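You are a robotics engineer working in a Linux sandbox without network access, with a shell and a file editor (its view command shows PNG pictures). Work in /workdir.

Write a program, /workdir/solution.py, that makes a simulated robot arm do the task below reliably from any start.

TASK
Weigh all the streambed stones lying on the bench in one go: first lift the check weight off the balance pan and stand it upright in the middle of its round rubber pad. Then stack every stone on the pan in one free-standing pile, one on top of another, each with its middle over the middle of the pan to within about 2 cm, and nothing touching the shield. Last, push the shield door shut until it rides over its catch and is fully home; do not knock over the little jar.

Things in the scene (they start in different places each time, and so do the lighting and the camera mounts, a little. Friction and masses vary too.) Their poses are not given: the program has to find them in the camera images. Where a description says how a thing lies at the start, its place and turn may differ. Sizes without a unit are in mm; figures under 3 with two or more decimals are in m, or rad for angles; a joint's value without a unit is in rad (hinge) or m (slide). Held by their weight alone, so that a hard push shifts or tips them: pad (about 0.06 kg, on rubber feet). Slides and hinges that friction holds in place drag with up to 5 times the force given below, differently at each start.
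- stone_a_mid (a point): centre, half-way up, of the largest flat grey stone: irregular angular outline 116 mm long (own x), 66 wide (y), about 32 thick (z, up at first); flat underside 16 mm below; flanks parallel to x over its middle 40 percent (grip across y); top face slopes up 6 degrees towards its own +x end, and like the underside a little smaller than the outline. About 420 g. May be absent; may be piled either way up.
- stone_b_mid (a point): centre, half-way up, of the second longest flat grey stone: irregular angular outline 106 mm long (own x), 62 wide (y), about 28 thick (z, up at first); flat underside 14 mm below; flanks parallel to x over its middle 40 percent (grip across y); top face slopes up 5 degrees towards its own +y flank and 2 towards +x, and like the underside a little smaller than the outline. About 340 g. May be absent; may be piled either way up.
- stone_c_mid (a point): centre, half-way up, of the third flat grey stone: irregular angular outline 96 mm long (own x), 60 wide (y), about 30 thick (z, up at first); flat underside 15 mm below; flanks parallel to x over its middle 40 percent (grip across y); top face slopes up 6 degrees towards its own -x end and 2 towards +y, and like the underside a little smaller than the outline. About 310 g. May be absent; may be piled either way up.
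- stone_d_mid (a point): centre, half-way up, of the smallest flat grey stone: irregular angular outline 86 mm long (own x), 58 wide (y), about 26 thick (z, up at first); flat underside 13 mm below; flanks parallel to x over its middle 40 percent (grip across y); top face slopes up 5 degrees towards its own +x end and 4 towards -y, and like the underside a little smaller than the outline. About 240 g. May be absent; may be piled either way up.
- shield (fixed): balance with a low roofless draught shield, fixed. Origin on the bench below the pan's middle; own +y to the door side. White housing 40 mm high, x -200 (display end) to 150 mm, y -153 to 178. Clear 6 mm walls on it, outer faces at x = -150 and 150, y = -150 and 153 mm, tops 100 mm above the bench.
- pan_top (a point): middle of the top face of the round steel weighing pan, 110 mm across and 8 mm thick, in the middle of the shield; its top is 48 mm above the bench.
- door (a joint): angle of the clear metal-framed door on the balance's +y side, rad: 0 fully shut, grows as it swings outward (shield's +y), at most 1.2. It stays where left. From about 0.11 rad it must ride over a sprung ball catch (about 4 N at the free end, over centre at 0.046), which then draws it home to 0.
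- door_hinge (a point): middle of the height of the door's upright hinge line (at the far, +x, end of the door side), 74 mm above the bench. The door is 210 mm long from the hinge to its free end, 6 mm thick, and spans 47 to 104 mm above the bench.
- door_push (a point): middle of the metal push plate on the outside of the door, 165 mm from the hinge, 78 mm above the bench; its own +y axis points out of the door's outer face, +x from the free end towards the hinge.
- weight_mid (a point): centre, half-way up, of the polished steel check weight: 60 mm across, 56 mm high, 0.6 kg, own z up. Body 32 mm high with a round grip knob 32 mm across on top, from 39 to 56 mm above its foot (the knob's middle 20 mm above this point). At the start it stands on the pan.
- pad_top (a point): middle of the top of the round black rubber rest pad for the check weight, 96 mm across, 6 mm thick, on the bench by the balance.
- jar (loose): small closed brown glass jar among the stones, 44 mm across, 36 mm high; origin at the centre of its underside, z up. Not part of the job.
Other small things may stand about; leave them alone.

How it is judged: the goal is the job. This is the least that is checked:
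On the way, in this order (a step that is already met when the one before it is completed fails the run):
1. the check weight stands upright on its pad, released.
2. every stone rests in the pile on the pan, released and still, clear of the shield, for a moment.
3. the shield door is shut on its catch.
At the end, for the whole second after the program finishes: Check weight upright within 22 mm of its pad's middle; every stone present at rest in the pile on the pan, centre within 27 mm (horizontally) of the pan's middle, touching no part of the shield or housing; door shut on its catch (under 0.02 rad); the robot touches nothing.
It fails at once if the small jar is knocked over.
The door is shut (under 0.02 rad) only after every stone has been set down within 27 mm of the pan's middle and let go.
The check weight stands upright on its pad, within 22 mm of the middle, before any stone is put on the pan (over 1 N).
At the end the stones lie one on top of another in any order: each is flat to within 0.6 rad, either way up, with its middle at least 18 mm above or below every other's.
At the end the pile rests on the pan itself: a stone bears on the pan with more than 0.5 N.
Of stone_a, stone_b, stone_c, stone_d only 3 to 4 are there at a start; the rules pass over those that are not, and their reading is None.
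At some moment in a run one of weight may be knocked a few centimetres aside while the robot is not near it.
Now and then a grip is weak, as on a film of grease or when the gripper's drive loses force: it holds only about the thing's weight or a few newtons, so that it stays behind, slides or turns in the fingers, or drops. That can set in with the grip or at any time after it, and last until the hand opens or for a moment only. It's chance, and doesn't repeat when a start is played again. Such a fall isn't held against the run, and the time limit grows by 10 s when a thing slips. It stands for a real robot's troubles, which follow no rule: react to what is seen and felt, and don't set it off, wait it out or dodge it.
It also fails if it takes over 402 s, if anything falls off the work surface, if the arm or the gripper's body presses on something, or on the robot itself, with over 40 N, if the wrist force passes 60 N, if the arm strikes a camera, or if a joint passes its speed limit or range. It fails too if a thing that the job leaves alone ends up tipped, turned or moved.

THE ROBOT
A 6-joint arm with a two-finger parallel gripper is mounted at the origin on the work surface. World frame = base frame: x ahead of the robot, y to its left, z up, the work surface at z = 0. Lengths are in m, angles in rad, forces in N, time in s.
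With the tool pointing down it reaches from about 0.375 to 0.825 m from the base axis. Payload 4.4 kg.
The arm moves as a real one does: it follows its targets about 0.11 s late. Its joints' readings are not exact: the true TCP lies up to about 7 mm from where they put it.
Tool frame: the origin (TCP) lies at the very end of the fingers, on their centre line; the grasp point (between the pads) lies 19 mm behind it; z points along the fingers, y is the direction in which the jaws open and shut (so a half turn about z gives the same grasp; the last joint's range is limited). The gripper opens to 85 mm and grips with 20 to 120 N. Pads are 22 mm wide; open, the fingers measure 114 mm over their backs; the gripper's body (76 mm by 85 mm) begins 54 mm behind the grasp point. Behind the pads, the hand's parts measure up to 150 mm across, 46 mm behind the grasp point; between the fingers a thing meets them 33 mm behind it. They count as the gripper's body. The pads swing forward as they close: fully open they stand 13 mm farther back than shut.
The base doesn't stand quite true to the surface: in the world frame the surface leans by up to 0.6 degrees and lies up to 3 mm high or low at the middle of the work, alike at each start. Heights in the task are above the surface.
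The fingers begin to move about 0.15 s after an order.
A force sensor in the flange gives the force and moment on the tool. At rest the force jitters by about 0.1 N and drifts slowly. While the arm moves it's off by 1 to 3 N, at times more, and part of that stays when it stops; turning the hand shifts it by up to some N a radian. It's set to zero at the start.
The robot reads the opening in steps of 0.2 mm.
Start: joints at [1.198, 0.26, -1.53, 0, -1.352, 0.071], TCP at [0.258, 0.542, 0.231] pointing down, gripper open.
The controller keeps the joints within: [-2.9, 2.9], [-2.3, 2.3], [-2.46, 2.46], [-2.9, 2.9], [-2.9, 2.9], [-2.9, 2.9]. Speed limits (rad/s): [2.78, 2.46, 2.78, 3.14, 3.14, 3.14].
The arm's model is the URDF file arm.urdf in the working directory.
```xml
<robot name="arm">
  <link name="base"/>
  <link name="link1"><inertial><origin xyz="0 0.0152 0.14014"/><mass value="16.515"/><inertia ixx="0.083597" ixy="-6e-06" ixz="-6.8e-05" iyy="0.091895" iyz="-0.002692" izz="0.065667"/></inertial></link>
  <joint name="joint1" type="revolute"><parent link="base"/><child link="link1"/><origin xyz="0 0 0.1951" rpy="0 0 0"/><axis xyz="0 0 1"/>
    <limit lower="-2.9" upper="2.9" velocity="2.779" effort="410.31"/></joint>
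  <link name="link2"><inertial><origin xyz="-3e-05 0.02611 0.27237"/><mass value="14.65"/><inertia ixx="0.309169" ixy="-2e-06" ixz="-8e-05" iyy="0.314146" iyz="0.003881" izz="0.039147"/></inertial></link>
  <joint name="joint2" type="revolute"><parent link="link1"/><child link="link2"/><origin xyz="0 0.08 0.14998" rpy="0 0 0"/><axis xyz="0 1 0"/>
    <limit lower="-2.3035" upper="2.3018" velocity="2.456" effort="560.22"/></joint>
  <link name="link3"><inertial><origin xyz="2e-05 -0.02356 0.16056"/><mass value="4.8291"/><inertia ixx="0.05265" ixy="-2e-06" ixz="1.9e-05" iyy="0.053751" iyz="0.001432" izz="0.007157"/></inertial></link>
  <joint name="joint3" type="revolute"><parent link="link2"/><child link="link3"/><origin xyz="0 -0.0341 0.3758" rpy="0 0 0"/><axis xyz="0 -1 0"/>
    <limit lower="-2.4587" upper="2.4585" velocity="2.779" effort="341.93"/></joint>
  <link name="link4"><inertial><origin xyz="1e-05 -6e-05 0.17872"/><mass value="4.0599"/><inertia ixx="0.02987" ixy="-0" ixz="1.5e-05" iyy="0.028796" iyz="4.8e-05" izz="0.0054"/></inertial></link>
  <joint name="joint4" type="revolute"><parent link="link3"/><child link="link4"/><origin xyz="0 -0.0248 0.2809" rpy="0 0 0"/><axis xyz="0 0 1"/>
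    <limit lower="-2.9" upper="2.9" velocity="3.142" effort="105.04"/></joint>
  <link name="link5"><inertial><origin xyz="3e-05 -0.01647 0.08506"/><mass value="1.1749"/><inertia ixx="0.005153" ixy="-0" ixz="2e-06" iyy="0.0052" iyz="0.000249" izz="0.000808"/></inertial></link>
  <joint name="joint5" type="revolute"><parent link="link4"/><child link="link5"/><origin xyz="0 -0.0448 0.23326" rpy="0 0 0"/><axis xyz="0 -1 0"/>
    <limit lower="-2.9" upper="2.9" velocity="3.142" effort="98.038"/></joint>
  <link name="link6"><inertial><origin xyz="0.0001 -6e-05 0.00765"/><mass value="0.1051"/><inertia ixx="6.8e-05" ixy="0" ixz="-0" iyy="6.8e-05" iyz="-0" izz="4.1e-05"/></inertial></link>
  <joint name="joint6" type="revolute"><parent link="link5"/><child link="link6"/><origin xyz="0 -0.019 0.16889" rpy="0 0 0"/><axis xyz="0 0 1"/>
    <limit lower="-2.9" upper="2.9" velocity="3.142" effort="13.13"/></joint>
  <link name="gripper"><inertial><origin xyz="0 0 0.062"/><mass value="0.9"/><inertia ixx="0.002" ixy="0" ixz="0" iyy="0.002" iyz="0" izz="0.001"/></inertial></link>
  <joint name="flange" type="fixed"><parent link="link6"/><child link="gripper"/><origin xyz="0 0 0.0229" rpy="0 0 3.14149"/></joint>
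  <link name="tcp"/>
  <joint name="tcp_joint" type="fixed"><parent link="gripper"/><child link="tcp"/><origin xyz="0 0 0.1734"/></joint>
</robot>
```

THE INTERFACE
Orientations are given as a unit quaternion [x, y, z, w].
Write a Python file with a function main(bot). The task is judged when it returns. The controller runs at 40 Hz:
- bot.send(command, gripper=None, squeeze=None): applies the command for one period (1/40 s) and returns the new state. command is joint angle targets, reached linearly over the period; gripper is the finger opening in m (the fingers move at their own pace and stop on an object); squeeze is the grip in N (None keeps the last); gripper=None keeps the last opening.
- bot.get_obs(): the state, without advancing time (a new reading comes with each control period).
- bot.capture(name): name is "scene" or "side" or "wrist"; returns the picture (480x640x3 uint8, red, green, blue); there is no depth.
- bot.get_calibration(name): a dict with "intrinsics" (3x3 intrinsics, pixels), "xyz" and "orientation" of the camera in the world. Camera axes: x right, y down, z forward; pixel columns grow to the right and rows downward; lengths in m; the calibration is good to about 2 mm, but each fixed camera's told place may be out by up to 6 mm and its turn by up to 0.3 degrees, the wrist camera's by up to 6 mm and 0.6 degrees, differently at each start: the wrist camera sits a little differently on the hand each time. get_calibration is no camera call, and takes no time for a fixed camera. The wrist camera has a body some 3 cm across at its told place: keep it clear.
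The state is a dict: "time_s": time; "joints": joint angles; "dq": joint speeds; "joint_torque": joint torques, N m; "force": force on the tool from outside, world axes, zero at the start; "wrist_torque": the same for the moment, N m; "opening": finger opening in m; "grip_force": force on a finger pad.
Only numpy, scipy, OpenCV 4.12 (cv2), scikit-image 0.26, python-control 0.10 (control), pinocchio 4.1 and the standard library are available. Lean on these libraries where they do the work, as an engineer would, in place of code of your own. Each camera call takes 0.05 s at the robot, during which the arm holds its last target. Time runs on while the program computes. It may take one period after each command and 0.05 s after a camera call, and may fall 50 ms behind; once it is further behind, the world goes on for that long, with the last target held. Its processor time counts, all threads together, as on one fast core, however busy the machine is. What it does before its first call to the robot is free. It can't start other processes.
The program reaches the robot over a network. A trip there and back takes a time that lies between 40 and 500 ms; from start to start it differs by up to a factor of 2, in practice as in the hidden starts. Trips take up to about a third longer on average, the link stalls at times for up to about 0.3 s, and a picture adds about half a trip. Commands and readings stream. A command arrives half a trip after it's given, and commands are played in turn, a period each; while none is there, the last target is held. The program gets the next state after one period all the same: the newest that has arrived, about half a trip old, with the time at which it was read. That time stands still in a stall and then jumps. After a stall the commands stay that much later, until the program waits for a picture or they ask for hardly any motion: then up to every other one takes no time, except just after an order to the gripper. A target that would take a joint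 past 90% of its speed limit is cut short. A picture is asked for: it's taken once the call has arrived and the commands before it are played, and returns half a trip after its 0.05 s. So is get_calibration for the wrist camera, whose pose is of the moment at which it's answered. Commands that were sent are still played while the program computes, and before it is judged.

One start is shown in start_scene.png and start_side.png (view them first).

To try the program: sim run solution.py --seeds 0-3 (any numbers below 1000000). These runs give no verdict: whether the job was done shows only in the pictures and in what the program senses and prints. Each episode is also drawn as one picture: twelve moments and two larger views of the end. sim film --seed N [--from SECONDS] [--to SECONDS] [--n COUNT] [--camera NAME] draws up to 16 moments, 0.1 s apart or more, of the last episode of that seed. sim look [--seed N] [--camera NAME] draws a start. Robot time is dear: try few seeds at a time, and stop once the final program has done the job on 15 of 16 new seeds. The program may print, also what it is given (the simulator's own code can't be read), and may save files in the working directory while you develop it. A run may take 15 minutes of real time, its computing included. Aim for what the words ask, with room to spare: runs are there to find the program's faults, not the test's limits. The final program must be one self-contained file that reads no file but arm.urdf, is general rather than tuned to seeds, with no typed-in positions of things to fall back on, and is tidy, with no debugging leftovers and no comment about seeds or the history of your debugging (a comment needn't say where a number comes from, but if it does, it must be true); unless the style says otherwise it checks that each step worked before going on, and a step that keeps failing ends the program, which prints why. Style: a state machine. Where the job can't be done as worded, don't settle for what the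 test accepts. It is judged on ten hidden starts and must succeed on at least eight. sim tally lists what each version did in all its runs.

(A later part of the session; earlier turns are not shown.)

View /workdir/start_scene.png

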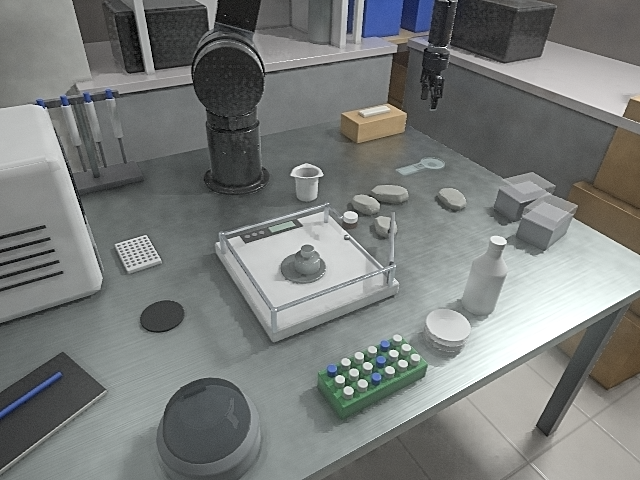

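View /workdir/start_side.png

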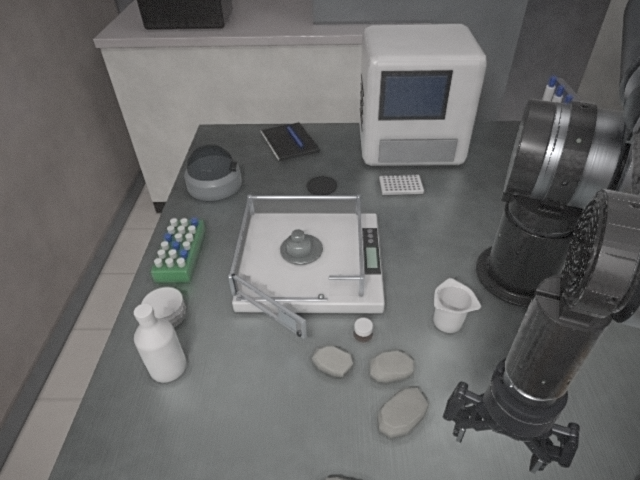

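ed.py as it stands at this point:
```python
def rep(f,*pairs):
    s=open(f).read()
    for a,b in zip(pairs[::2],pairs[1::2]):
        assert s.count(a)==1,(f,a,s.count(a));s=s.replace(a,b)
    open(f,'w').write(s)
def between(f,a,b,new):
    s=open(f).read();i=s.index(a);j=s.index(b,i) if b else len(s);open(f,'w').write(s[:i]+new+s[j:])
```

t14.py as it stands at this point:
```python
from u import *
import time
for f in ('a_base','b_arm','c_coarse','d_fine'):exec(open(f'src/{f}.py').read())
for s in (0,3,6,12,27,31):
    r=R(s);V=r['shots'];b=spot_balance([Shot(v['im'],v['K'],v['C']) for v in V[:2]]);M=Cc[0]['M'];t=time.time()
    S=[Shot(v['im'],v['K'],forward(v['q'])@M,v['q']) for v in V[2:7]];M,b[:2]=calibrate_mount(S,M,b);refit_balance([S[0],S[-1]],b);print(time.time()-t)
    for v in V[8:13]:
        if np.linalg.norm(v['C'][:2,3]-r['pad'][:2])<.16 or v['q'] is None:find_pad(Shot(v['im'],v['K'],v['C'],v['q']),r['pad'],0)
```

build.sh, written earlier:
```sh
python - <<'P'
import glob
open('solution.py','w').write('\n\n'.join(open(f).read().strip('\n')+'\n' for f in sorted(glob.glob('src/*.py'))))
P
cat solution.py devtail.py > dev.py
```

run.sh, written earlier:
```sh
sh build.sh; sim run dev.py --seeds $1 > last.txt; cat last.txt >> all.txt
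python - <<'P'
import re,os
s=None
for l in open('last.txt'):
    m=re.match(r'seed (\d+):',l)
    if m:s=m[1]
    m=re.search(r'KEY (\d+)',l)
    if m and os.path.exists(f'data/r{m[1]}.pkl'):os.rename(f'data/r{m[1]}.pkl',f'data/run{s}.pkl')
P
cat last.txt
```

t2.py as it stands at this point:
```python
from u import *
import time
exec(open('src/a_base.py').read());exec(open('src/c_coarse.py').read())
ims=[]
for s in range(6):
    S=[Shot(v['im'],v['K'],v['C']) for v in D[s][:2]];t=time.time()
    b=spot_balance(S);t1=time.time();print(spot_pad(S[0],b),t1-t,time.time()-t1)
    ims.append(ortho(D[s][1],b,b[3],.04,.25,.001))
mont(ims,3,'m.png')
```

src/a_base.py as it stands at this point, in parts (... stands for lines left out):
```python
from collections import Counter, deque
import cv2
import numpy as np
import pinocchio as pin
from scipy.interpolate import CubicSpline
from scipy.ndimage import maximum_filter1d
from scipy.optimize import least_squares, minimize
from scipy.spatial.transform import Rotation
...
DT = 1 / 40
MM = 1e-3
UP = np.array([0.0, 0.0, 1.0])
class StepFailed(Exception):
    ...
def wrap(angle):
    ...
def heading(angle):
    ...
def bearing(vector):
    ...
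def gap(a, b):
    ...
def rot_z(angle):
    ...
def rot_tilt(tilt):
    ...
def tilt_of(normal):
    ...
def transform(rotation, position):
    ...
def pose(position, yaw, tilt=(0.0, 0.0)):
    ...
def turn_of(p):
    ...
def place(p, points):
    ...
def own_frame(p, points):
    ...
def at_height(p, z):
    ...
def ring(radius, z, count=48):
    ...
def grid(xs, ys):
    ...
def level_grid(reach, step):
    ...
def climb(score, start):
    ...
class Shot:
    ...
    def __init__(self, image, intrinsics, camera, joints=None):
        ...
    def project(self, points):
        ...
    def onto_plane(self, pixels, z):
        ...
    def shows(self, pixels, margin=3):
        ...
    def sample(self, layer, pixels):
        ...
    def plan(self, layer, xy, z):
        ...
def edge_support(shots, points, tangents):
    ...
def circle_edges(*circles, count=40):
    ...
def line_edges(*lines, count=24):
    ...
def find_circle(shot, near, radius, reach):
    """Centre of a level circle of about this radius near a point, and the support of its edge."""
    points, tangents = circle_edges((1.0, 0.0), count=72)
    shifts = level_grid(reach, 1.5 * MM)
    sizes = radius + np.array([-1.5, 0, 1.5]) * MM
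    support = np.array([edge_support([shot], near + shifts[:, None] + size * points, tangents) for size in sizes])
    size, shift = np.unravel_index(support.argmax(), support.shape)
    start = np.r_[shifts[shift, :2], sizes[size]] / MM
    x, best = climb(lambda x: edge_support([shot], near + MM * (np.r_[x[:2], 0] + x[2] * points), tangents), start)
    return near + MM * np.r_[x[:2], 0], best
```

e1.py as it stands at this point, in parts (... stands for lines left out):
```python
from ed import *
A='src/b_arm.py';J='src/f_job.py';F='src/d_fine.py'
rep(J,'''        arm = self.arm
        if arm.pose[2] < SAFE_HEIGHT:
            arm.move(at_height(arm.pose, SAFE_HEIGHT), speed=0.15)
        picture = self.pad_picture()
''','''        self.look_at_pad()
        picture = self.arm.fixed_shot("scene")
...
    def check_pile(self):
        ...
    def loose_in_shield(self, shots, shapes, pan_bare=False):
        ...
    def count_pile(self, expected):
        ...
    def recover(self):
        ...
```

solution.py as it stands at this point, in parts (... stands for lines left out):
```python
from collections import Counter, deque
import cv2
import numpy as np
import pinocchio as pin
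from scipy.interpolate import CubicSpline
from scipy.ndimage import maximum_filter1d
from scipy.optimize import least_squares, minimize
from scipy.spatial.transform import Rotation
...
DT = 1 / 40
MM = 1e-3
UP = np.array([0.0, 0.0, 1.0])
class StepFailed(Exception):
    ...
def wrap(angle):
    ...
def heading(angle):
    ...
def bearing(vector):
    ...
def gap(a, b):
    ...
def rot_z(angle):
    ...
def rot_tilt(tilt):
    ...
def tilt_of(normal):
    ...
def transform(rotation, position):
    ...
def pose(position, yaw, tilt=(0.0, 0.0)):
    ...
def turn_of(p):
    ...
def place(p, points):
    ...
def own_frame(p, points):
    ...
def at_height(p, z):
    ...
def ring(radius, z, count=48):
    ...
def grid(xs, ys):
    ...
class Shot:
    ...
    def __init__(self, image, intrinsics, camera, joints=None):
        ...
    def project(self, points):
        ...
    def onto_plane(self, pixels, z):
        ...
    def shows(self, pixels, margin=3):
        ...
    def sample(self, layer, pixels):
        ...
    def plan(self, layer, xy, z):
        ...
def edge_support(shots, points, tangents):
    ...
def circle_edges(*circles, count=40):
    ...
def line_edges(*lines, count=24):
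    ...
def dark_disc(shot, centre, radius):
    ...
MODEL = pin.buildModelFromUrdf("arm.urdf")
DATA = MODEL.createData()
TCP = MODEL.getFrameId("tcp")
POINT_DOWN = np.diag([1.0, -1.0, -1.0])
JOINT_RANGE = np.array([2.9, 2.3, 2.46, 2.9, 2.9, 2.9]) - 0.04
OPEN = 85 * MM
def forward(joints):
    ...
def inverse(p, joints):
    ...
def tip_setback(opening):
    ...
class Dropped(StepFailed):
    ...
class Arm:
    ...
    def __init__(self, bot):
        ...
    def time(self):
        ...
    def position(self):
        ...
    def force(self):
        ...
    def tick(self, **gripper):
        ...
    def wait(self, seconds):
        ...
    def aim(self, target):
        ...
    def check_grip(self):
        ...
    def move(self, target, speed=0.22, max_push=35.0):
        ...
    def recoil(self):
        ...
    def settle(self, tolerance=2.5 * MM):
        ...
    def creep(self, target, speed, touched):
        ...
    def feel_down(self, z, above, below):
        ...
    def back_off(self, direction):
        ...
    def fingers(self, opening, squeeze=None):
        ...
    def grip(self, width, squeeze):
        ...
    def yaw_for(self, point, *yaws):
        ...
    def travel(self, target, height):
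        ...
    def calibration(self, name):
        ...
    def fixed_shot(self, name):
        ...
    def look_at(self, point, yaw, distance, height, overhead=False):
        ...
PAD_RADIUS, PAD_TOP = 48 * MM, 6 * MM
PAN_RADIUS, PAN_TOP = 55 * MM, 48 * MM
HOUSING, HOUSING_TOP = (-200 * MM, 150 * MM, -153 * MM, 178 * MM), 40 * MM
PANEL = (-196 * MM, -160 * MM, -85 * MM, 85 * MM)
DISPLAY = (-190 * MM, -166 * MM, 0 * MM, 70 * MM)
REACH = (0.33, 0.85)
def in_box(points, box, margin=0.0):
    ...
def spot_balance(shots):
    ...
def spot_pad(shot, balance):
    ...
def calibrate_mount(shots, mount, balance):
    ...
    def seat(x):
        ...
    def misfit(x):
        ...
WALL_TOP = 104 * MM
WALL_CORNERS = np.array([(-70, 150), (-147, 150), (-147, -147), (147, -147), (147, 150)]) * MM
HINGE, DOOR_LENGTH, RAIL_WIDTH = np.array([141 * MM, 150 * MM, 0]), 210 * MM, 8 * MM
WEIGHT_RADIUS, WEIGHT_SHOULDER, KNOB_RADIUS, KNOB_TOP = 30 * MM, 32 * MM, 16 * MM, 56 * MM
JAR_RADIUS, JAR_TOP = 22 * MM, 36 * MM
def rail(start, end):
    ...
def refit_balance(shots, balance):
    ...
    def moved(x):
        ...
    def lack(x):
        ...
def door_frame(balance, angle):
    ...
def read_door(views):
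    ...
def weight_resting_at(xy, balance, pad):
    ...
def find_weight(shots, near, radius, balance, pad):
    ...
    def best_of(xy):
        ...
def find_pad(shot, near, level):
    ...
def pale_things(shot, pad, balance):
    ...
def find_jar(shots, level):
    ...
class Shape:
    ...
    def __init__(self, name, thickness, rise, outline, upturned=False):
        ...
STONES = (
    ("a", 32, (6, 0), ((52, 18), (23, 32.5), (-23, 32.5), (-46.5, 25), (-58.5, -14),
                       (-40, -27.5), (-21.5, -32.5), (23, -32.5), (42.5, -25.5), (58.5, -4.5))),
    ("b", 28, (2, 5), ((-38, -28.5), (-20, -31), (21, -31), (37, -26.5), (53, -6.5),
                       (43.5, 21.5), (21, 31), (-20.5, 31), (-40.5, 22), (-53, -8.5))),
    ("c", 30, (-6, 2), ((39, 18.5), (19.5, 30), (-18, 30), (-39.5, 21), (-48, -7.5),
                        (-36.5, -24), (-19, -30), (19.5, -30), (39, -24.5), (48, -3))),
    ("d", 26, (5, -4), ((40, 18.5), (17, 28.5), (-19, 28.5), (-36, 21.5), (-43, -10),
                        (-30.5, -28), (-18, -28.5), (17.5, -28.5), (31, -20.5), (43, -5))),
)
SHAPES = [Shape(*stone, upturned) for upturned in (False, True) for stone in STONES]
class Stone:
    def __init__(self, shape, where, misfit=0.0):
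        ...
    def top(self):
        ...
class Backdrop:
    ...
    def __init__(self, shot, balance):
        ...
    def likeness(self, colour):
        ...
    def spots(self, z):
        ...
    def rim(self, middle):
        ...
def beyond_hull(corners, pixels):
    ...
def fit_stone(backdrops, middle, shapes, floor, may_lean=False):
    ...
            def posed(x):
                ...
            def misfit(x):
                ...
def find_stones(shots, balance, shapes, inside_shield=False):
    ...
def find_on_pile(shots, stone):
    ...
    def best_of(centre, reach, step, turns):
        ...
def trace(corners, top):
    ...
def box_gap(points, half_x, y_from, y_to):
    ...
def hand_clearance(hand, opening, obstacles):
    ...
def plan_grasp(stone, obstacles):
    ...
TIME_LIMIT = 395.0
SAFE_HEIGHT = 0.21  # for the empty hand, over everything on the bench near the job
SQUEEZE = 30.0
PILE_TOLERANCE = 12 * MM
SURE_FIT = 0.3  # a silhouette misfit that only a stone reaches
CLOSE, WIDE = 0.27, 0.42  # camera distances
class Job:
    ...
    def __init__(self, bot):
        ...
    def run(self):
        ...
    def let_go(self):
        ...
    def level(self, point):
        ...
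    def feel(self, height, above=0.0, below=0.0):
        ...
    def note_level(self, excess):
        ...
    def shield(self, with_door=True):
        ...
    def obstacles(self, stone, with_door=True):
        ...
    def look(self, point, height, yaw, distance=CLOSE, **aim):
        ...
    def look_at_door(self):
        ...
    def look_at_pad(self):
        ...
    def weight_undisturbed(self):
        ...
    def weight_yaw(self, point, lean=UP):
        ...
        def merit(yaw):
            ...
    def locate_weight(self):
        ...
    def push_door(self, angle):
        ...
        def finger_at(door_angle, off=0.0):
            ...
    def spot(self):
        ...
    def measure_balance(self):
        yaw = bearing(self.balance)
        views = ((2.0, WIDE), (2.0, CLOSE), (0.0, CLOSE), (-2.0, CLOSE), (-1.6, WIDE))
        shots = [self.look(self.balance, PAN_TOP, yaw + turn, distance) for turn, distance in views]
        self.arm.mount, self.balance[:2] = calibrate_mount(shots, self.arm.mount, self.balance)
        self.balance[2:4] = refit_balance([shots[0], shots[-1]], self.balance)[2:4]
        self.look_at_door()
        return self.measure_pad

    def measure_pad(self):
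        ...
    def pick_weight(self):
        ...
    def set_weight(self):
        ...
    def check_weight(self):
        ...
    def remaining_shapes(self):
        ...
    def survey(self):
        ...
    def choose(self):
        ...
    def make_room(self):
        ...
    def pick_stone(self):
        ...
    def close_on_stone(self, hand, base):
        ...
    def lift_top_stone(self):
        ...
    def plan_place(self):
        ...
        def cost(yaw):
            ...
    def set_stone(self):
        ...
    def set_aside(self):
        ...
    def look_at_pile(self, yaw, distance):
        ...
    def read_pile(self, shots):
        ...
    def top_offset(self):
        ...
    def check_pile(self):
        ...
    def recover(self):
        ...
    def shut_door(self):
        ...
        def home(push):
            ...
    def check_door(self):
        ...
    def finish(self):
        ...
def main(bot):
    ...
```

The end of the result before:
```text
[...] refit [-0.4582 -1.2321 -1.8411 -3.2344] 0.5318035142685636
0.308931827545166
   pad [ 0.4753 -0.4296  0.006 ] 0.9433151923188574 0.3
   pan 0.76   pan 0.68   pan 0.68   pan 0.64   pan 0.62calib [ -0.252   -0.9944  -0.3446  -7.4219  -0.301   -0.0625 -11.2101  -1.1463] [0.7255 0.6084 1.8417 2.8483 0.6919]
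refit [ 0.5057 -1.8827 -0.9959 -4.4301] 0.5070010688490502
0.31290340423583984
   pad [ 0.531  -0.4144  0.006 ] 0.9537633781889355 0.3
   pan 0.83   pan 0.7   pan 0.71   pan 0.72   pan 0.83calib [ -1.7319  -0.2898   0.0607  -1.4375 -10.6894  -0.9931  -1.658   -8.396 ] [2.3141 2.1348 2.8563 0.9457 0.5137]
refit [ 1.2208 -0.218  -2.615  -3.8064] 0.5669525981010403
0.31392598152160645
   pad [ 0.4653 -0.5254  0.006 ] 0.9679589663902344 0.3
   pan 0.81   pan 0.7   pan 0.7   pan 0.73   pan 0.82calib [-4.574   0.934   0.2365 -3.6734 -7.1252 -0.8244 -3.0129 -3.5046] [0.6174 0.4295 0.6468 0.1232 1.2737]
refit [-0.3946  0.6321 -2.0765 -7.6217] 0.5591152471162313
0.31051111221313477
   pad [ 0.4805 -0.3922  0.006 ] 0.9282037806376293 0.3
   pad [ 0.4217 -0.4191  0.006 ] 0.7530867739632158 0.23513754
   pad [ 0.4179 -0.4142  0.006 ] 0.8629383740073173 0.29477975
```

```bash
cd /workdir; python - <<'E'
from ed import *
between('src/a_base.py','    start = np.r_[shifts[shift, :2]',None,'''    centre, radius, outward = near + shifts[shift], sizes[size], points
    for _ in range(2):  # the rim itself is the sharpest brightening outwards; even in glare it has a dark line
        radii = radius + np.arange(-3, 3, 0.15) * MM
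        pixels = shot.project(centre + outward[:, None] * radii[:, None])
        rise = np.gradient(shot.sample(shot.light, pixels), axis=1) * shot.shows(pixels)
        rim = (centre + outward * radii[rise.argmax(1), None])[rise.max(1) > 0.003, :2]
        if len(rim) < 20:
            return centre, 0.0
        fit = least_squares(lambda c: np.linalg.norm(rim - c[:2], axis=1) - c[2], np.r_[centre[:2], radius],
                            loss="cauchy", f_scale=0.4 * MM, x_scale=MM)
        centre, radius = np.r_[fit.x[:2], centre[2]], fit.x[2]
    return centre, support.max()
''')
E
python t14.py | grep -v ^bal
```

```text
   pan 0.8   pan 0.7   pan 0.66   pan 0.67   pan 0.77calib [-4.0353 -3.7106 -0.3539 -0.337   8.6715  0.8787 -0.2343 -2.7864] [1.2027 0.6332 0.0772 0.2627 0.4008]
refit [-1.0217  1.0878 -2.5652 -1.6695] 0.5613456075570298
0.30989980697631836
   pad [ 0.4833 -0.4922  0.006 ] 0.8711441264886033 0.3
   pad [ 0.4997 -0.5411  0.006 ] 0.5698719998856134 0.21850802
   pad [ 0.4979 -0.5415  0.006 ] 0.736313158281233 0.24024825
   pan 0.79   pan 0.69   pan 0.69   pan 0.67   pan 0.74calib [-0.5374 -0.164  -0.2619  1.4221  0.7044  0.1261 -6.2464  0.9818] [0.8854 1.1194 1.6382 0.5245 0.6072]
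refit [ 0.3955  1.6467 -1.2663 -2.447 ] 0.5731247215837614
0.31877756118774414
   pad [ 0.3936 -0.3412  0.006 ] 0.7485274030587267 0.22862719
   pad [ 0.3802 -0.3392  0.006 ] 0.8865153229020065 0.275
   pan 0.76   pan 0.71   pan 0.68   pan 0.68   pan 0.6calib [-1.8726 -0.1492  0.1254  6.048  -2.2934 -0.4188 -5.0392 -0.4667] [0.41   0.7179 1.354  2.3741 0.6029]
refit [-2.6445  0.1015 -1.0733 -3.4559] 0.565527244276854
0.3331782817840576
   pad [ 0.4753 -0.4295  0.006 ] 0.9055028842929942 0.3
   pan 0.75   pan 0.65   pan 0.64   pan 0.61   pan 0.58calib [ -0.7287   1.8228   0.3654   1.116    1.9954   0.271  -11.2173  -0.446 ] [1.181  0.4463 1.9267 1.1884 1.3175]
refit [ 0.3629 -2.4648 -1.1381 -3.3415] 0.5304066141428563
0.3506596088409424
   pad [ 0.531  -0.4145  0.006 ] 0.9239217124869789 0.3
   pan 0.77   pan 0.68   pan 0.68   pan 0.68   pan 0.79calib [-3.8296 -0.5678 -0.0707 -4.575  -4.9    -0.7461 -1.8438 -7.9011] [0.5518 0.5036 0.7354 1.0045 0.3535]
refit [ 1.1568 -0.2636 -2.534  -2.9611] 0.5483022198704348
0.3330576419830322
   pad [ 0.4654 -0.5253  0.006 ] 0.9386631400770074 0.3
   pan 0.77   pan 0.69   pan 0.65   pan 0.7   pan 0.8calib [-4.658   2.5803  0.4002  0.359  -7.9611 -0.8868 -1.1806 -2.8597] [1.2948 0.0298 0.5857 0.9546 0.7862]
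refit [ 1.1008  0.7344  0.7259 -6.7231] 0.5542267663154721
0.32290172576904297
   pad [ 0.4804 -0.3924  0.006 ] 0.8428338550356675 0.3
   pad [ 0.423  -0.4194  0.006 ] 0.743536432919128 0.23513754
   pad [ 0.4183 -0.4143  0.006 ] 0.7755681843618647 0.29477975
```

```bash
cd /workdir; python - <<'E'
from ed import *
rep('src/f_job.py',"self.balance[2:4] = refit_balance([shots[0], shots[-1]], self.balance)[2:4]","self.balance = refit_balance([shots[0], shots[-1]], self.balance)")
E
cat > lint.py <<'E'
import ast,builtins,sys
t=ast.parse(open('solution.py').read());N=list(ast.walk(t))
st={n.id for n in N if isinstance(n,ast.Name) and isinstance(n.ctx,ast.Store)}|{n.name for n in N if isinstance(n,(ast.FunctionDef,ast.ClassDef))}|{n.arg for n in N if isinstance(n,ast.arg)}|{(a.asname or a.name) for n in N if isinstance(n,(ast.Import,ast.ImportFrom)) for a in n.names}|{n.name for n in N if isinstance(n,ast.ExceptHandler)}
ld={n.id for n in N if isinstance(n,ast.Name) and isinstance(n.ctx,ast.Load)};at={n.attr for n in N if isinstance(n,ast.Attribute) and isinstance(n.ctx,ast.Load)}
bad=ld-st-set(dir(builtins));ds={n.attr for n in N if isinstance(n,ast.Attribute) and isinstance(n.ctx,ast.Store)}|{n.name for n in N if isinstance(n,ast.FunctionDef)}
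bad|={n.attr for n in N if isinstance(n,ast.Attribute) and isinstance(n.value,ast.Name) and n.value.id in('self','arm')}-ds
print('undefined',bad,'unused',(st|ds)-ld-at-{'_','main','__init__'});sys.exit(bool(bad))
E
sed -i 's/^sh build.sh; sim/sh build.sh; python lint.py || exit; sim/' run.sh; time sh run.sh 6,8,12,27
```

```text
undefined set() unused {None, 'wait'}
seed 6: ran (265.69 s, 7.72 s of it while the program computed)
  peaks (forces smoothed over 0.04 s; joint_speed as a share of its limit): {'wrist_N': 34.12, 'joint_speed': 0.68}
  printed:
      0.0 s  spot
      0.0 s  measure_balance
       pan 0.75   pan 0.71   pan 0.67   pan 0.69   pan 0.59calib [-0.8593  0.1297 -0.0994  4.5904 -2.3477 -0.3867 -4.4696 -0.6833] [1.0093 0.6257 2.6388 0.9492 2.8212]
    door 0.4500000000000004 0.7269986390970518 0.4789425551597075
     23.1 s  measure_pad
       pad [ 0.4774 -0.4301  0.0117] 0.9138757707810146 0.3
     26.5 s  pick_weight
    weight [ 0.44   -0.1162] 0.5371572615485756 0.3320231216217198
    weight [ 0.4445 -0.1172] 0.4610534712156212 0.26279109197120243
       felt -2.4 level 0.0 [ 2.4 -5.5  0.4]
     43.8 s  set_weight
       felt -0.9 level -2.4 [ 1.8 -8.  -5.6]
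     57.1 s  check_weight
       pad [ 0.476  -0.4293  0.0117] 0.8994924046256902 0.3
       pad [ 0.476  -0.4293  0.0117] 0.9326336873091363 0.3
    weight [ 0.475  -0.4278] 0.6551813192684397 0.38274450133933613
             the weight stands 2 mm from the pad's middle
     61.2 s  survey
       cand [ 0.528  0.093  0.003 -0.151  0.     0.   ] ([('c', 0.06), ('c', 0.5), ('b', 0.83)], [64])
       cand [0.83  0.147 0.002 1.802 0.    0.   ] ([('c', 0.92), ('d', 0.97), ('d', 1.07)], [42])
       cand [0.587 0.221 0.002 3.978 0.    0.   ] ([('b', 0.16), ('b', 0.56), ('c', 0.59)], [64])
       cand [ 0.822  0.28   0.006 -1.718  0.     0.   ] ([('d', 0.75), ('c', 0.88), ('b', 1.01)], [41])
       cand [0.614 0.353 0.01  3.97  0.    0.   ] ([('a', 0.18), ('a', 0.53), ('b', 1.22)], [64])
       cand [ 0.484  0.419  0.006 -0.104  0.     0.   ] ([('d', 0.11), ('d', 0.57), ('c', 1.03)], [64])
    jar [0.4218 0.1452 0.    ] 0.6772638350755228 4
             stones still to pile: c, b, a, d
       rooms [ 46.5  38.5 -10.8  71.1] [np.float64(46.5), np.float64(38.5), np.float64(13.5), np.float64(71.1)] 0.4500000000000004
     72.5 s  pick_stone
       close [0.6167 0.354  0.0036 4.0164 0.     0.    ] ([('a', 0.08), ('a', 0.41), ('b', 0.75)], [64]) [ 0.002  0.001 -0.006  0.047  0.     0.   ]
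       room 0.04796704190999646 0.085
       felt 3.7 level -2.4 [ 1.1 -0.2  0.5]
     86.6 s  set_stone
       felt -0.1 level -2.4 [ 1.  -0.6 -3.3]
    101.6 s  check_pile
       top a [-0.0025  0.0035  0.     -0.03    0.      0.    ] 0.5374646836553165
       cand [ 0.449 -0.159  0.048  4.002  0.041 -0.051] ([('a', 0.44), ('a', 0.53), ('a', 0.65)], [64])
             stone a lies 4 mm from the pan's middle
       rooms [ 85.9 -10.8 138.8] [np.float64(85.9), np.float64(13.5), np.float64(138.8)] 0.4500000000000004
    105.0 s  pick_stone
       close [0.5868 0.2217 0.0024 3.9729 0.     0.    ] ([('b', 0.1), ('b', 0.57), ('c', 0.59)], [64]) [-0.     0.001  0.    -0.005  0.     0.   ]
       room 0.08587325341462672 0.082
    115.3 s  set_stone
       felt 1.0 level -2.4 [-5.5 -1.  -3.1]
    127.8 s  check_pile
       top b [-0.0015  0.003  -0.0001 -0.03    0.      0.    ] 0.6443459402753706
       cand [ 0.472 -0.163  0.056  4.262 -0.012  0.01 ] ([('b', 1.72), ('b', 2.01), ('c', 2.01)], [42])
       cand [ 0.449 -0.158  0.058  3.944 -0.01  -0.033] ([('a', 2.42), ('a', 2.45), ('b', 2.73)], [64])
             stone b lies 3 mm from the pan's middle
       rooms [-10.8 204.9] [np.float64(13.5), np.float64(204.9)] 0.4500000000000004
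    130.3 s  make_room
    door 0.4520000000000004 0.7969935212164427 0.4024802730702158
    door 0.1880000000000002 0.7985065031329383 0.44843928633037183
       rooms [  9.1 204.9] [np.float64(13.5), np.float64(204.9)] 0.1880000000000002
    149.7 s  pick_stone
       close [ 0.527   0.0922  0.0012 -0.156   0.      0.    ] ([('c', 0.06), ('c', 0.52), ('d', 0.7)], [64]) [-0.001 -0.001 -0.002 -0.005  0.     0.   ]
       room 0.007937120460729308 0.075
       felt 2.1 level -2.4 [ 2.9 -5.   0.6]
    162.4 s  set_stone
    163.0 s  set_stone failed: the hand ran into something
    165.9 s  recover
       cand [ 0.463 -0.163  0.077  4.456 -0.089  0.051] ([('c', 2.67), ('c', 2.7), ('d', 3.03)], [47, 46])
       cand [ 0.464 -0.156  0.061  1.484  0.072  0.014] ([('c', 2.24), ('d', 2.29), ('d', 2.56)], [59, 46])
    172.4 s  survey
       cand [ 0.536  0.095  0.001 -0.165  0.     0.   ] ([('c', 0.09), ('c', 0.3), ('c', 0.53)], [64])
       cand [ 0.824  0.145  0.005 -1.493  0.     0.   ] ([('d', 0.87), ('d', 0.99), ('c', 1.0)], [41])
       cand [ 0.483  0.42   0.005 -0.102  0.     0.   ] ([('d', 0.13), ('d', 0.57), ('d', 0.73)], [64])
    jar [0.421 0.145 0.   ] 0.6909641845785255 4
             stones still to pile: c, d
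       rooms [ 12.  205.6] [np.float64(14.9), np.float64(205.6)] 0.1880000000000002
    184.0 s  pick_stone
       close [ 0.5361  0.0935  0.0012 -0.1643  0.      0.    ] ([('c', 0.06), ('c', 0.27), ('c', 0.52)], [64]) [ 0.    -0.001 -0.     0.     0.     0.   ]
       room 0.010881582735282816 0.08
    194.6 s  set_stone
    195.3 s  set_stone failed: the hand ran into something
    198.2 s  recover
       cand [ 0.464 -0.163  0.077  4.464 -0.084  0.054] ([('c', 2.6), ('c', 2.65), ('d', 3.0)], [46, 45])
       cand [ 0.464 -0.156  0.061  1.488  0.053  0.024] ([('c', 2.19), ('d', 2.23), ('c', 2.24)], [59, 44])
    204.7 s  survey
       cand [ 0.544  0.093  0.002 -0.163  0.     0.   ] ([('c', 0.08), ('c', 0.27), ('c', 0.53)], [64])
       cand [ 0.825  0.146  0.005 -1.509  0.     0.   ] ([('d', 0.88), ('c', 0.96), ('d', 1.01)], [41])
       cand [ 0.483  0.419  0.006 -0.105  0.     0.   ] ([('d', 0.12), ('d', 0.58), ('d', 0.71)], [64])
    jar [0.4213 0.1446 0.    ] 0.694247461213253 4
             stones still to pile: c, d
       rooms [ 12.  205.9] [np.float64(13.4), np.float64(205.9)] 0.1880000000000002
    216.2 s  pick_stone
       close [ 0.5447  0.092   0.0025 -0.1595  0.      0.    ] ([('c', 0.04), ('c', 0.26), ('c', 0.51)], [64]) [ 0.001 -0.001  0.001  0.003  0.     0.   ]
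       room 0.011397445758826888 0.08
    226.4 s  set_stone
    227.2 s  set_stone failed: the hand ran into something
    230.0 s  recover
       cand [ 0.465 -0.163  0.079  4.48  -0.096  0.054] ([('c', 2.65), ('c', 2.72), ('d', 3.09)], [47, 46])
       cand [ 0.464 -0.157  0.065  1.448  0.005  0.015] ([('c', 2.14), ('c', 2.19), ('d', 2.3)], [59, 46])
    236.6 s  survey
       cand [ 0.537  0.087  0.002 -0.135  0.     0.   ] ([('c', 0.07), ('c', 0.27), ('c', 0.55)], [64])
       cand [0.828 0.143 0.004 1.981 0.    0.   ] ([('c', 1.03), ('d', 1.07), ('d', 1.19)], [43])
       cand [ 0.483  0.419  0.006 -0.105  0.     0.   ] ([('d', 0.13), ('d', 0.58), ('d', 0.72)], [64])
    jar [0.422  0.1455 0.    ] 0.6866526877940228 4
             stones still to pile: c, d
       rooms [  5.3 204.8] [np.float64(8.6), np.float64(204.8)] 0.1880000000000002
    248.4 s  pick_stone
       close [ 0.5377  0.0859  0.0023 -0.1332  0.      0.    ] ([('c', 0.04), ('c', 0.29), ('c', 0.53)], [64]) [ 0.001 -0.001  0.     0.002  0.     0.   ]
       room 0.005080618265786568 0.071
    258.6 s  set_stone
    259.2 s  set_stone failed: the hand ran into something
    stopped: set_stone keeps failing: the hand ran into something
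seed 8: ran (288.02 s, 6.55 s of it while the program computed)
  peaks (forces smoothed over 0.04 s; joint_speed as a share of its limit): {'wrist_N': 26.13, 'joint_speed': 0.68}
  printed:
      0.0 s  spot
      0.0 s  measure_balance
       pan 0.77   pan 0.74   pan 0.7   pan 0.7   pan 0.76calib [  0.343   -0.7847  -0.5311   4.5302  -0.2875  -0.0993 -13.618   -2.1283] [0.8759 0.5558 0.0179 0.5143 0.95
    door 0.49000000000000044 0.7234592443870105 0.3839729998564742
     22.8 s  measure_pad
       pad [ 0.506  -0.4452  0.002 ] 0.9173001074712901 0.3
     27.0 s  pick_weight
    weight [ 0.4934 -0.0681] 0.5687803440754468 0.27862349918384915
    weight [ 0.4914 -0.0691] 0.5789250190144672 0.25966688912548297
       felt -1.8 level 0.0 [-2.7  7.6  0.1]
     44.3 s  set_weight
       felt 2.2 level -1.8 [-0.4 10.6 -5.5]
     56.9 s  check_weight
       pad [ 0.506  -0.4455  0.002 ] 0.941175603161208 0.3
       pad [ 0.506  -0.4454  0.002 ] 0.9462497569988008 0.3
    weight [ 0.5065 -0.4459] 0.8073644125074687 0.3830228511004662
             the weight stands 1 mm from the pad's middle
     60.5 s  survey
       cand [ 0.516  0.17  -0.004  0.351  0.     0.   ] ([('a', 0.15), ('a', 0.56), ('b', 1.18)], [64])
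       cand [ 0.46   0.26  -0.004 -0.071  0.     0.   ] ([('d', 0.06), ('d', 0.56), ('c', 0.97)], [64])
       cand [ 0.487  0.15  -0.004 -1.914  0.     0.   ] ([('c', 2.47), ('d', 2.65), ('b', 2.73)], [33])
       cand [ 0.758  0.372 -0.003  3.279  0.     0.   ] ([('d', 1.01), ('c', 1.23), ('b', 1.24)], [46])
       cand [ 0.547  0.454 -0.004  4.011  0.     0.   ] ([('b', 0.24), ('b', 0.57), ('c', 0.72)], [64])
    jar [0.3914 0.1914 0.    ] 0.6125305998894827 3
             stones still to pile: a, d, b
       rooms [ -9.4 155.2  20.3] [np.float64(14.5), np.float64(155.2), np.float64(20.3)] 0.49000000000000044
     71.5 s  make_room
    door 0.49400000000000044 0.7181521962783327 0.3798947775023234
    door 0.17800000000000019 0.7304637658835381 0.4755058461939543
       rooms [  9.6 155.2  20.3] [np.float64(14.5), np.float64(155.2), np.float64(20.3)] 0.17800000000000019
     92.7 s  pick_stone
       close [ 0.5133  0.1687 -0.0003  0.3416  0.      0.    ] ([('a', 0.06), ('a', 0.45), ('b', 1.0)], [64]) [-0.002 -0.001  0.004 -0.01   0.     0.   ]
       room 0.010227498373595387 0.085
       felt 1.9 level -1.8 [-2.5  4.1  0.1]
    105.5 s  set_stone
       felt -0.2 level -1.8 [-2.6  4.3 -3. ]
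    119.3 s  check_pile
       top a [ 0.0005 -0.002   0.     -0.03    0.      0.    ] 0.6430906092306732
       cand [ 0.476 -0.091  0.048  0.362  0.001  0.061] ([('a', 0.92), ('a', 1.08), ('b', 1.31)], [64])
             stone a lies 2 mm from the pan's middle
       rooms [155.2  23. ] [np.float64(155.2), np.float64(23.0)] 0.17800000000000019
    122.4 s  pick_stone
       close [ 0.542   0.4529 -0.0018  4.0065  0.      0.    ] ([('b', 0.11), ('b', 0.61), ('c', 0.77)], [64]) [-0.005 -0.001  0.002 -0.004  0.     0.   ]
       room 0.15186554409557995 0.082
       felt 1.4 level 0.1 [-1.   1.1  0.3]
    137.1 s  set_stone
       felt -0.2 level -1.8 [-0.1 10.8 -3. ]
    150.9 s  check_pile
       top b [-0.001  -0.0005 -0.0001 -0.02    0.      0.    ] 0.8155046870043301
       cand [ 0.598  0.06   0.032 -0.311  0.043 -0.02 ] ([('b', 2.54), ('d', 2.57), ('a', 2.64)], [55])
             stone b lies 1 mm from the pan's middle
       rooms [23.] [np.float64(23.0)] 0.17800000000000019
    153.3 s  pick_stone
       close [ 0.4586  0.2606  0.     -0.0689  0.      0.    ] ([('d', 0.07), ('d', 0.57), ('c', 0.67)], [64]) [-0.001  0.     0.004  0.003  0.     0.   ]
       room 0.02191094228234894 0.077
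    162.8 s  set_stone
       felt -0.1 level -1.8 [ 5.8 11.8 -2.5]
    175.2 s  check_pile
       top d [-0.002  0.    -0.     0.     0.     0.   ] 0.7097185657124622
             stone d lies 2 mm from the pan's middle
    177.5 s  survey
       cand [ 0.759  0.374 -0.004  0.244  0.     0.   ] ([('c', 1.27), ('c', 1.42)], [46])
    jar [0.391  0.1905 0.    ] 0.6134575868402272 3
             stones still to pile: none
    188.2 s  shut_door
    door 0.15600000000000017 0.6157993372547119 0.5776430458913987
       door contact -0.003946545228850542
    208.2 s  check_door
    door 0.032000000000000056 0.6957928025166606 0.574435743209147
             the door stands at 0.032 rad
    214.9 s  check_door failed: the door is not home
    215.0 s  shut_door
    door 0.028000000000000053 0.6479725125193518 0.5308754262216226
       door contact -0.0037154071474848113
    230.7 s  check_door
    door 0.03800000000000006 0.6951150055088652 0.5618433705613941
             the door stands at 0.038 rad
    237.4 s  check_door failed: the door is not home
    237.6 s  shut_door
    door 0.010000000000000037 0.629192366474902 0.5392726730238676
       door contact -0.0036232524528626523
    253.9 s  check_door
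    door 0.020000000000000046 0.6573979501031697 0.5409712086933289
             the door stands at 0.020 rad
    260.6 s  check_door failed: the door is not home
    260.8 s  shut_door
    door -0.00799999999999998 0.6521191866881835 0.5810908054079871
       door contact -0.004141546849930922
    277.6 s  check_door
    door 0.028000000000000053 0.6205634808212552 0.5236466634450417
             the door stands at 0.028 rad
    284.3 s  check_door failed: the door is not home
    stopped: check_door keeps failing: the door is not home
seed 12: ran (295.13 s, 6.34 s of it while the program computed)
  peaks (forces smoothed over 0.04 s; joint_speed as a share of its limit): {'wrist_N': 28.28, 'joint_speed': 0.68}
  printed:
      0.0 s  spot
      0.0 s  measure_balance
       pan 0.75   pan 0.63   pan 0.68   pan 0.64   pan 0.58calib [ -0.1331   1.5784   0.1879  -0.1241   0.6716   0.0675 -11.3779  -0.7623] [1.6742 0.404  1.0072 2.8065 2.
    door 0.6120000000000005 0.7532348488175005 0.38980820843661007
     22.2 s  measure_pad
       pad [ 0.5302 -0.4141  0.0032] 0.9234540688615572 0.3
     26.0 s  pick_weight
    weight [ 0.4356 -0.1218] 0.5619756736583571 0.2755732330548868
    weight [ 0.4351 -0.1238] 0.5691637688709675 0.2948065009995935
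       felt -2.5 level 0.0 [0.4 2.  0.5]
     42.9 s  set_weight
       felt -0.4 level -2.5 [ 1.7  2.3 -5.4]
     55.8 s  check_weight
       pad [ 0.5305 -0.4143  0.0032] 0.9562273022553701 0.3
       pad [ 0.5306 -0.4143  0.0032] 0.9573230923589663 0.3
    weight [ 0.5301 -0.4133] 0.7386750697760923 0.3924677520361112
             the weight stands 1 mm from the pad's middle
     59.3 s  survey
       cand [ 0.631 -0.188 -0.003 -1.812  0.     0.   ] ([('b', 1.67), ('d', 1.73), ('d', 1.76)], [48])
       cand [ 0.506  0.096 -0.002  4.403  0.     0.   ] ([('d', 0.31), ('d', 0.66), ('c', 0.89)], [64])
       cand [ 0.797  0.147 -0.003  1.881  0.     0.   ] ([('c', 1.28), ('d', 1.71), ('c', 1.83)], [45])
       cand [ 0.797  0.146 -0.003  1.896  0.     0.   ] ([('c', 1.32), ('d', 1.77), ('c', 1.86)], [45])
       cand [ 0.797  0.147 -0.003  1.888  0.     0.   ] ([('c', 1.3), ('d', 1.74), ('c', 1.85)], [45])
       cand [ 0.425  0.218 -0.     2.452  0.     0.   ] ([('b', 0.09), ('b', 0.61), ('a', 0.9)], [64])
       cand [ 0.569  0.221 -0.002  2.498  0.     0.   ] ([('c', 0.05), ('c', 0.52), ('b', 0.61)], [64])
       cand [0.485 0.421 0.003 2.905 0.    0.   ] ([('a', 0.16), ('a', 0.44), ('b', 1.3)], [64])
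    jar [0.3644 0.3291 0.    ] 0.8067469697054005 3
             stones still to pile: d, b, c, a
       rooms [ 69.1  60.6  44.6 -23.4] [np.float64(69.1), np.float64(60.6), np.float64(44.6), np.float64(54.8)] 0.6120000000000005
     70.3 s  pick_stone
       close [0.485  0.4239 0.0046 2.9    0.     0.    ] ([('a', 0.15), ('a', 0.53), ('b', 1.27)], [64]) [ 0.     0.003  0.002 -0.005  0.     0.   ]
       room 0.07045183494499142 0.085
       felt 3.6 level -2.5 [ 2. -1. -0.]
     83.7 s  set_stone
       felt 5.5 level -2.5 [ 0.2 -1.2 -3. ]
     96.1 s  check_pile
       top a [ 0.0005 -0.0035  0.      0.05    0.      0.    ] 0.6617263380359908
       cand [ 0.424 -0.163  0.05   2.177 -0.03   0.005] ([('a', 0.11), ('a', 0.49), ('a', 0.65)], [64])
             stone a lies 4 mm from the pan's middle
       rooms [ 60.6  44.6 -23.4] [np.float64(60.6), np.float64(44.6), np.float64(54.8)] 0.6120000000000005
     99.1 s  pick_stone
       close [0.4279 0.2183 0.0033 2.4596 0.     0.    ] ([('b', 0.11), ('b', 0.58), ('c', 0.79)], [64]) [0.003 0.    0.003 0.008 0.    0.   ]
       room 0.058521472968176745 0.082
       felt -1.2 level 1.1 [ 1.1 -1.1  0.3]
    114.2 s  set_stone
       felt -0.5 level -2.5 [ 2.6  0.9 -3.6]
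    128.7 s  check_pile
       top b [ 0.0005 -0.001  -0.0001  0.      0.      0.    ] 0.7600406797634334
             stone b lies 1 mm from the pan's middle
       rooms [ 44.6 -23.4] [np.float64(44.6), np.float64(71.0)] 0.6120000000000005
    131.3 s  pick_stone
       close [0.568  0.2242 0.0039 2.5051 0.     0.    ] ([('c', 0.15), ('c', 0.55), ('d', 1.13)], [64]) [-0.001  0.003  0.006  0.007  0.     0.   ]
       room 0.0467195828038911 0.08
    140.6 s  set_stone
       felt -0.8 level -2.5 [ 1.4  2.2 -2.3]
    153.7 s  check_pile
       top c [-0.     -0.0005 -0.      0.02    0.      0.    ] 0.7228814522392892
             stone c lies 0 mm from the pan's middle
       rooms [-23.4] [np.float64(71.0)] 0.6120000000000005
    156.2 s  make_room
    door 0.6120000000000005 0.6500493375888523 0.4287957445289857
    door 0.22000000000000022 0.655053230510174 0.5192704039583094
       rooms [35.] [np.float64(71.0)] 0.22000000000000022
    176.8 s  pick_stone
       close [0.5072 0.0953 0.0001 4.3963 0.     0.    ] ([('d', 0.09), ('d', 0.56)], [64]) [ 0.001 -0.     0.002 -0.007  0.     0.   ]
       room 0.03524298650677151 0.077
    184.5 s  set_stone
       felt -0.1 level -2.5 [-0.   0.1 -2.6]
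    196.7 s  check_pile
       top d [-0.002  -0.0005 -0.0001 -0.02    0.      0.    ] 0.6544719824863106
             stone d lies 2 mm from the pan's middle
    198.9 s  shut_door
    door 0.17600000000000018 0.6342835088296506 0.49930994555679636
       door contact -0.004431163782086486
    216.8 s  check_door
    door 0.018000000000000044 0.6884260879425408 0.5490665092043008
             the door stands at 0.018 rad
    223.4 s  check_door failed: the door is not home
    223.5 s  shut_door
    door -0.001999999999999974 0.8528623584317863 0.5479632707437848
       door contact -0.0033298371487145415
    239.4 s  check_door
    door 0.02600000000000005 0.7144284532492152 0.5712801400907774
             the door stands at 0.026 rad
    245.9 s  check_door failed: the door is not home
    246.1 s  shut_door
    door 2.7755575615628914e-17 0.8342337447174447 0.5708836575745455
       door contact -0.003264717290982437
    261.8 s  check_door
    door 0.02600000000000005 0.7022647897190997 0.5477477668631167
             the door stands at 0.026 rad
    268.3 s  check_door failed: the door is not home
    268.5 s  shut_door
    door -0.003999999999999976 0.6780625629447865 0.5754045843333699
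       door contact -0.0037920402770512647
    284.6 s  check_door
    door 0.01400000000000004 0.7105872118213962 0.5591056979065797
             the door stands at 0.014 rad
    291.1 s  finish
    291.6 s  done: 4 stones piled, weight on its pad, door shut
seed 27: ran (256.07 s, 8.99 s of it while the program computed)
  peaks (forces smoothed over 0.04 s; joint_speed as a share of its limit): {'wrist_N': 27.91, 'joint_speed': 0.68}
  printed:
      0.0 s  spot
      0.0 s  measure_balance
       pan 0.78   pan 0.67   pan 0.67   pan 0.7   pan 0.79calib [-4.3189 -0.4151  0.0317 -3.8869 -2.661  -0.4616 -2.2745 -7.8851] [0.9039 0.6067 0.3888 1.0745 0.8704]
    door 0.6940000000000006 0.6687010303759016 0.41011183774327326
     22.9 s  measure_pad
       pad [ 0.4633 -0.5259 -0.0013] 0.9552446662220933 0.3
     28.1 s  pick_weight
    weight [ 0.5522 -0.0549] 0.550629465948651 0.2835359246187436
    weight [ 0.5522 -0.0549] 0.5585989603679639 0.28692085354687713
       felt -1.4 level 0.0 [-3.8 -2.   0.2]
     46.1 s  set_weight
       felt -2.7 level -1.4 [-4.8 -2.1 -5.8]
     61.1 s  check_weight
       pad [ 0.4634 -0.5258 -0.0013] 0.9498418360986667 0.3
       pad [ 0.4634 -0.5258 -0.0013] 0.9484994480268389 0.3
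    weight [ 0.4634 -0.5258] 0.7540722800912084 0.39876368916614374
             the weight stands 0 mm from the pad's middle
     64.7 s  survey
       cand [ 0.441  0.214 -0.01   3.355  0.     0.   ] ([('d', 0.25), ('d', 0.68), ('c', 1.12)], [64])
       cand [ 0.576  0.224 -0.007  2.242  0.     0.   ] ([('b', 0.04), ('b', 0.54), ('c', 0.71)], [64])
       cand [ 0.636  0.318 -0.009 -1.423  0.     0.   ] ([('a', 0.16), ('a', 0.47), ('b', 1.04)], [64])
       cand [ 0.664  0.187 -0.006  0.099  0.     0.   ] ([('d', 2.78), ('d', 2.83), ('c', 2.9)], [50])
       cand [ 0.709  0.243 -0.007  0.772  0.     0.   ] ([('a', 1.07), ('c', 1.09), ('c', 1.12)], [37])
       cand [ 0.712  0.234 -0.008 -0.163  0.     0.   ] ([('d', 3.17), ('d', 3.21), ('c', 3.25)], [47])
       cand [ 0.701  0.226 -0.008  0.678  0.     0.   ] ([('b', 3.5), ('c', 3.58), ('a', 3.58)], [50])
    jar [0.3043 0.2914 0.    ] 0.773516282271527 4
             stones still to pile: d, b, a
       rooms [ 28.9 -19.    5.6] [np.float64(28.9), np.float64(9.8), np.float64(40.7)] 0.6940000000000006
     75.8 s  pick_stone
       close [ 0.6327  0.3192 -0.0024 -1.3838  0.      0.    ] ([('a', 0.11), ('a', 0.49), ('b', 1.19)], [64]) [-0.004  0.002  0.007  0.039  0.     0.   ]
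       room 0.027686291014859664 0.085
       felt 2.7 level -1.4 [-0.3  2.8  0.6]
     90.1 s  set_stone
     93.2 s  set_stone failed: the load left the fingers
     94.5 s  recover
    100.0 s  survey
       cand [ 0.441  0.214 -0.009  3.347  0.     0.   ] ([('d', 0.3), ('d', 0.72), ('d', 0.89)], [64])
       cand [ 0.576  0.224 -0.007  2.241  0.     0.   ] ([('b', 0.09), ('b', 0.44), ('b', 0.6)], [64])
       cand [ 0.642  0.348 -0.007 -1.593  0.     0.   ] ([('a', 0.2), ('a', 0.54), ('a', 0.67)], [64])
       cand [ 0.675  0.192 -0.007  0.256  0.     0.   ] ([('d', 2.82), ('d', 2.87), ('c', 2.94)], [52])
       cand [ 0.722  0.254 -0.007  0.335  0.     0.   ] ([('b', 0.98), ('c', 1.05), ('a', 1.13)], [37])
       cand [ 0.696  0.235 -0.007  3.028  0.     0.   ] ([('c', 2.97), ('b', 2.99), ('a', 3.13)], [35])
    jar [0.3044 0.2915 0.    ] 0.7892389027116522 4
             stones still to pile: d, b, a
       rooms [ 68.7 -18.9   5.5] [np.float64(68.7), np.float64(32.2), np.float64(40.6)] 0.6940000000000006
    110.0 s  pick_stone
       close [ 0.6392  0.3492 -0.0018 -1.542   0.      0.    ] ([('a', 0.14), ('a', 0.51), ('a', 0.69)], [64]) [-0.003  0.001  0.005  0.051  0.     0.   ]
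       room 0.06642287869443539 0.085
    120.5 s  set_stone
       felt 0.1 level -1.4 [ 0.1  2.1 -4.1]
    134.3 s  check_pile
       top a [0.002  0.0005 0.     0.     0.     0.    ] 0.6645710374355984
       cand [ 0.559 -0.047  0.046 -1.521  0.03   0.005] ([('a', 0.49), ('a', 0.77), ('b', 1.0)], [64])
             stone a lies 2 mm from the pan's middle
       rooms [-18.9   5.5] [np.float64(37.9), np.float64(40.6)] 0.6940000000000006
    137.2 s  make_room
    door 0.6980000000000006 0.7158389498594777 0.42426946544826183
    door 0.22400000000000023 0.6240975222614407 0.5892185563913044
       rooms [23.6  0.8] [np.float64(37.9), np.float64(40.6)] 0.22400000000000023
    158.2 s  pick_stone
       close [ 0.5754  0.2241 -0.004   2.2388  0.      0.    ] ([('b', 0.07), ('b', 0.33), ('b', 0.52)], [64]) [-0.001 -0.     0.003 -0.002  0.     0.   ]
       room 0.023561868295983696 0.082
    166.4 s  set_stone
       felt 1.2 level -1.4 [-2.  -2.  -2.4]
    178.5 s  check_pile
       top b [-0.0005  0.001  -0.0001 -0.      0.      0.    ] 0.686239676406406
       cand [ 0.557 -0.049  0.076  0.411 -0.073  0.061] ([('b', 3.6), ('a', 3.67), ('a', 3.69)], [64])
             stone b lies 1 mm from the pan's middle
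       rooms [0.8] [np.float64(40.6)] 0.22400000000000023
    181.0 s  pick_stone
       close [ 0.441   0.213  -0.0052  3.3503  0.      0.    ] ([('d', 0.05), ('d', 0.53), ('c', 0.62)], [64]) [-0.    -0.001  0.004  0.003  0.     0.   ]
       room 8.314059941016971e-05 0.068
    184.8 s  pick_stone failed: there is no room for the fingers beside the stone
    186.0 s  recover
       cand [ 0.505 -0.05   0.033 -0.317  0.009 -0.034] ([('c', 1.8), ('c', 2.05), ('d', 2.06)], [50, 49])
       cand [ 0.559 -0.046  0.097  0.392  0.059  0.009] ([('c', 3.86), ('c', 4.0), ('d', 4.04)], [61, 60])
    192.3 s  survey
       cand [ 0.441  0.214 -0.008  3.354  0.     0.   ] ([('d', 0.09), ('d', 0.56), ('d', 0.61)], [64])
       cand [ 0.69   0.234 -0.008  1.272  0.     0.   ] ([('d', 3.22), ('d', 3.24), ('c', 3.26)], [45])
       cand [ 0.598  0.355 -0.008  3.193  0.     0.   ] ([('c', 2.9), ('d', 3.24), ('d', 3.24)], [42])
    jar [0.3043 0.2912 0.    ] 0.7847764117801787 4
             stones still to pile: d
       rooms [0.7] [np.float64(40.7)] 0.22400000000000023
    202.7 s  pick_stone
       close [ 0.441   0.2131 -0.0051  3.3481  0.      0.    ] ([('d', 0.05), ('d', 0.54), ('c', 0.61)], [64]) [-0.    -0.001  0.003 -0.006  0.     0.   ]
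       room 0.00020793658506974844 0.068
    206.9 s  pick_stone failed: there is no room for the fingers beside the stone
    208.0 s  recover
       cand [ 0.505 -0.051  0.036 -0.404  0.021  0.015] ([('c', 1.83), ('c', 2.02), ('d', 2.07)], [50, 48])
       cand [ 0.559 -0.048  0.097  0.412 -0.026 -0.006] ([('c', 3.87), ('c', 4.01), ('d', 4.29)], [62, 60])
    214.4 s  survey
       cand [ 0.441  0.214 -0.008  3.353  0.     0.   ] ([('d', 0.06), ('d', 0.54), ('d', 0.61)], [64])
       cand [ 0.688  0.249 -0.008  2.265  0.     0.   ] ([('d', 2.89), ('d', 2.97), ('c', 3.72)], [34])
       cand [ 0.603  0.332 -0.007  4.498  0.     0.   ] ([('c', 1.7), ('d', 1.96), ('c', 1.96)], [41])
    jar [0.3044 0.2912 0.    ] 0.7894155548172705 4
             stones still to pile: d
       rooms [0.8] [np.float64(40.7)] 0.22400000000000023
    224.9 s  pick_stone
       close [ 0.4409  0.2131 -0.0054  3.3495  0.      0.    ] ([('d', 0.05), ('d', 0.53), ('c', 0.62)], [64]) [-0.    -0.001  0.003 -0.003  0.     0.   ]
       room 0.00017829663515595007 0.068
    229.1 s  pick_stone failed: there is no room for the fingers beside the stone
    230.2 s  recover
       cand [ 0.505 -0.051  0.038 -0.447  0.044  0.054] ([('c', 1.84), ('d', 1.94), ('c', 2.02)], [50, 48])
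       cand [ 0.559 -0.048  0.097  0.423 -0.062 -0.01 ] ([('c', 3.82), ('c', 3.96), ('d', 4.27)], [60, 60])
    236.6 s  survey
       cand [ 0.441  0.214 -0.009  3.347  0.     0.   ] ([('d', 0.09), ('d', 0.55), ('d', 0.63)], [64])
       cand [ 0.692  0.218 -0.008  3.169  0.     0.   ] ([('d', 2.99), ('d', 3.06), ('c', 3.14)], [40])
    jar [0.3044 0.2912 0.    ] 0.7883740445553805 4
             stones still to pile: d
       rooms [0.8] [np.float64(40.6)] 0.22400000000000023
    246.8 s  pick_stone
       close [ 0.4408  0.213  -0.0056  3.3482  0.      0.    ] ([('d', 0.05), ('d', 0.52), ('d', 0.63)], [64]) [-0.001 -0.001  0.003  0.001  0.     0.   ]
       room 6.574970862578688e-05 0.068
    251.1 s  pick_stone failed: there is no room for the fingers beside the stone
    stopped: pick_stone keeps failing: there is no room for the fingers beside the stone
4 run

real	4m57.015s
user	0m0.188s
sys	0m0.028s
```

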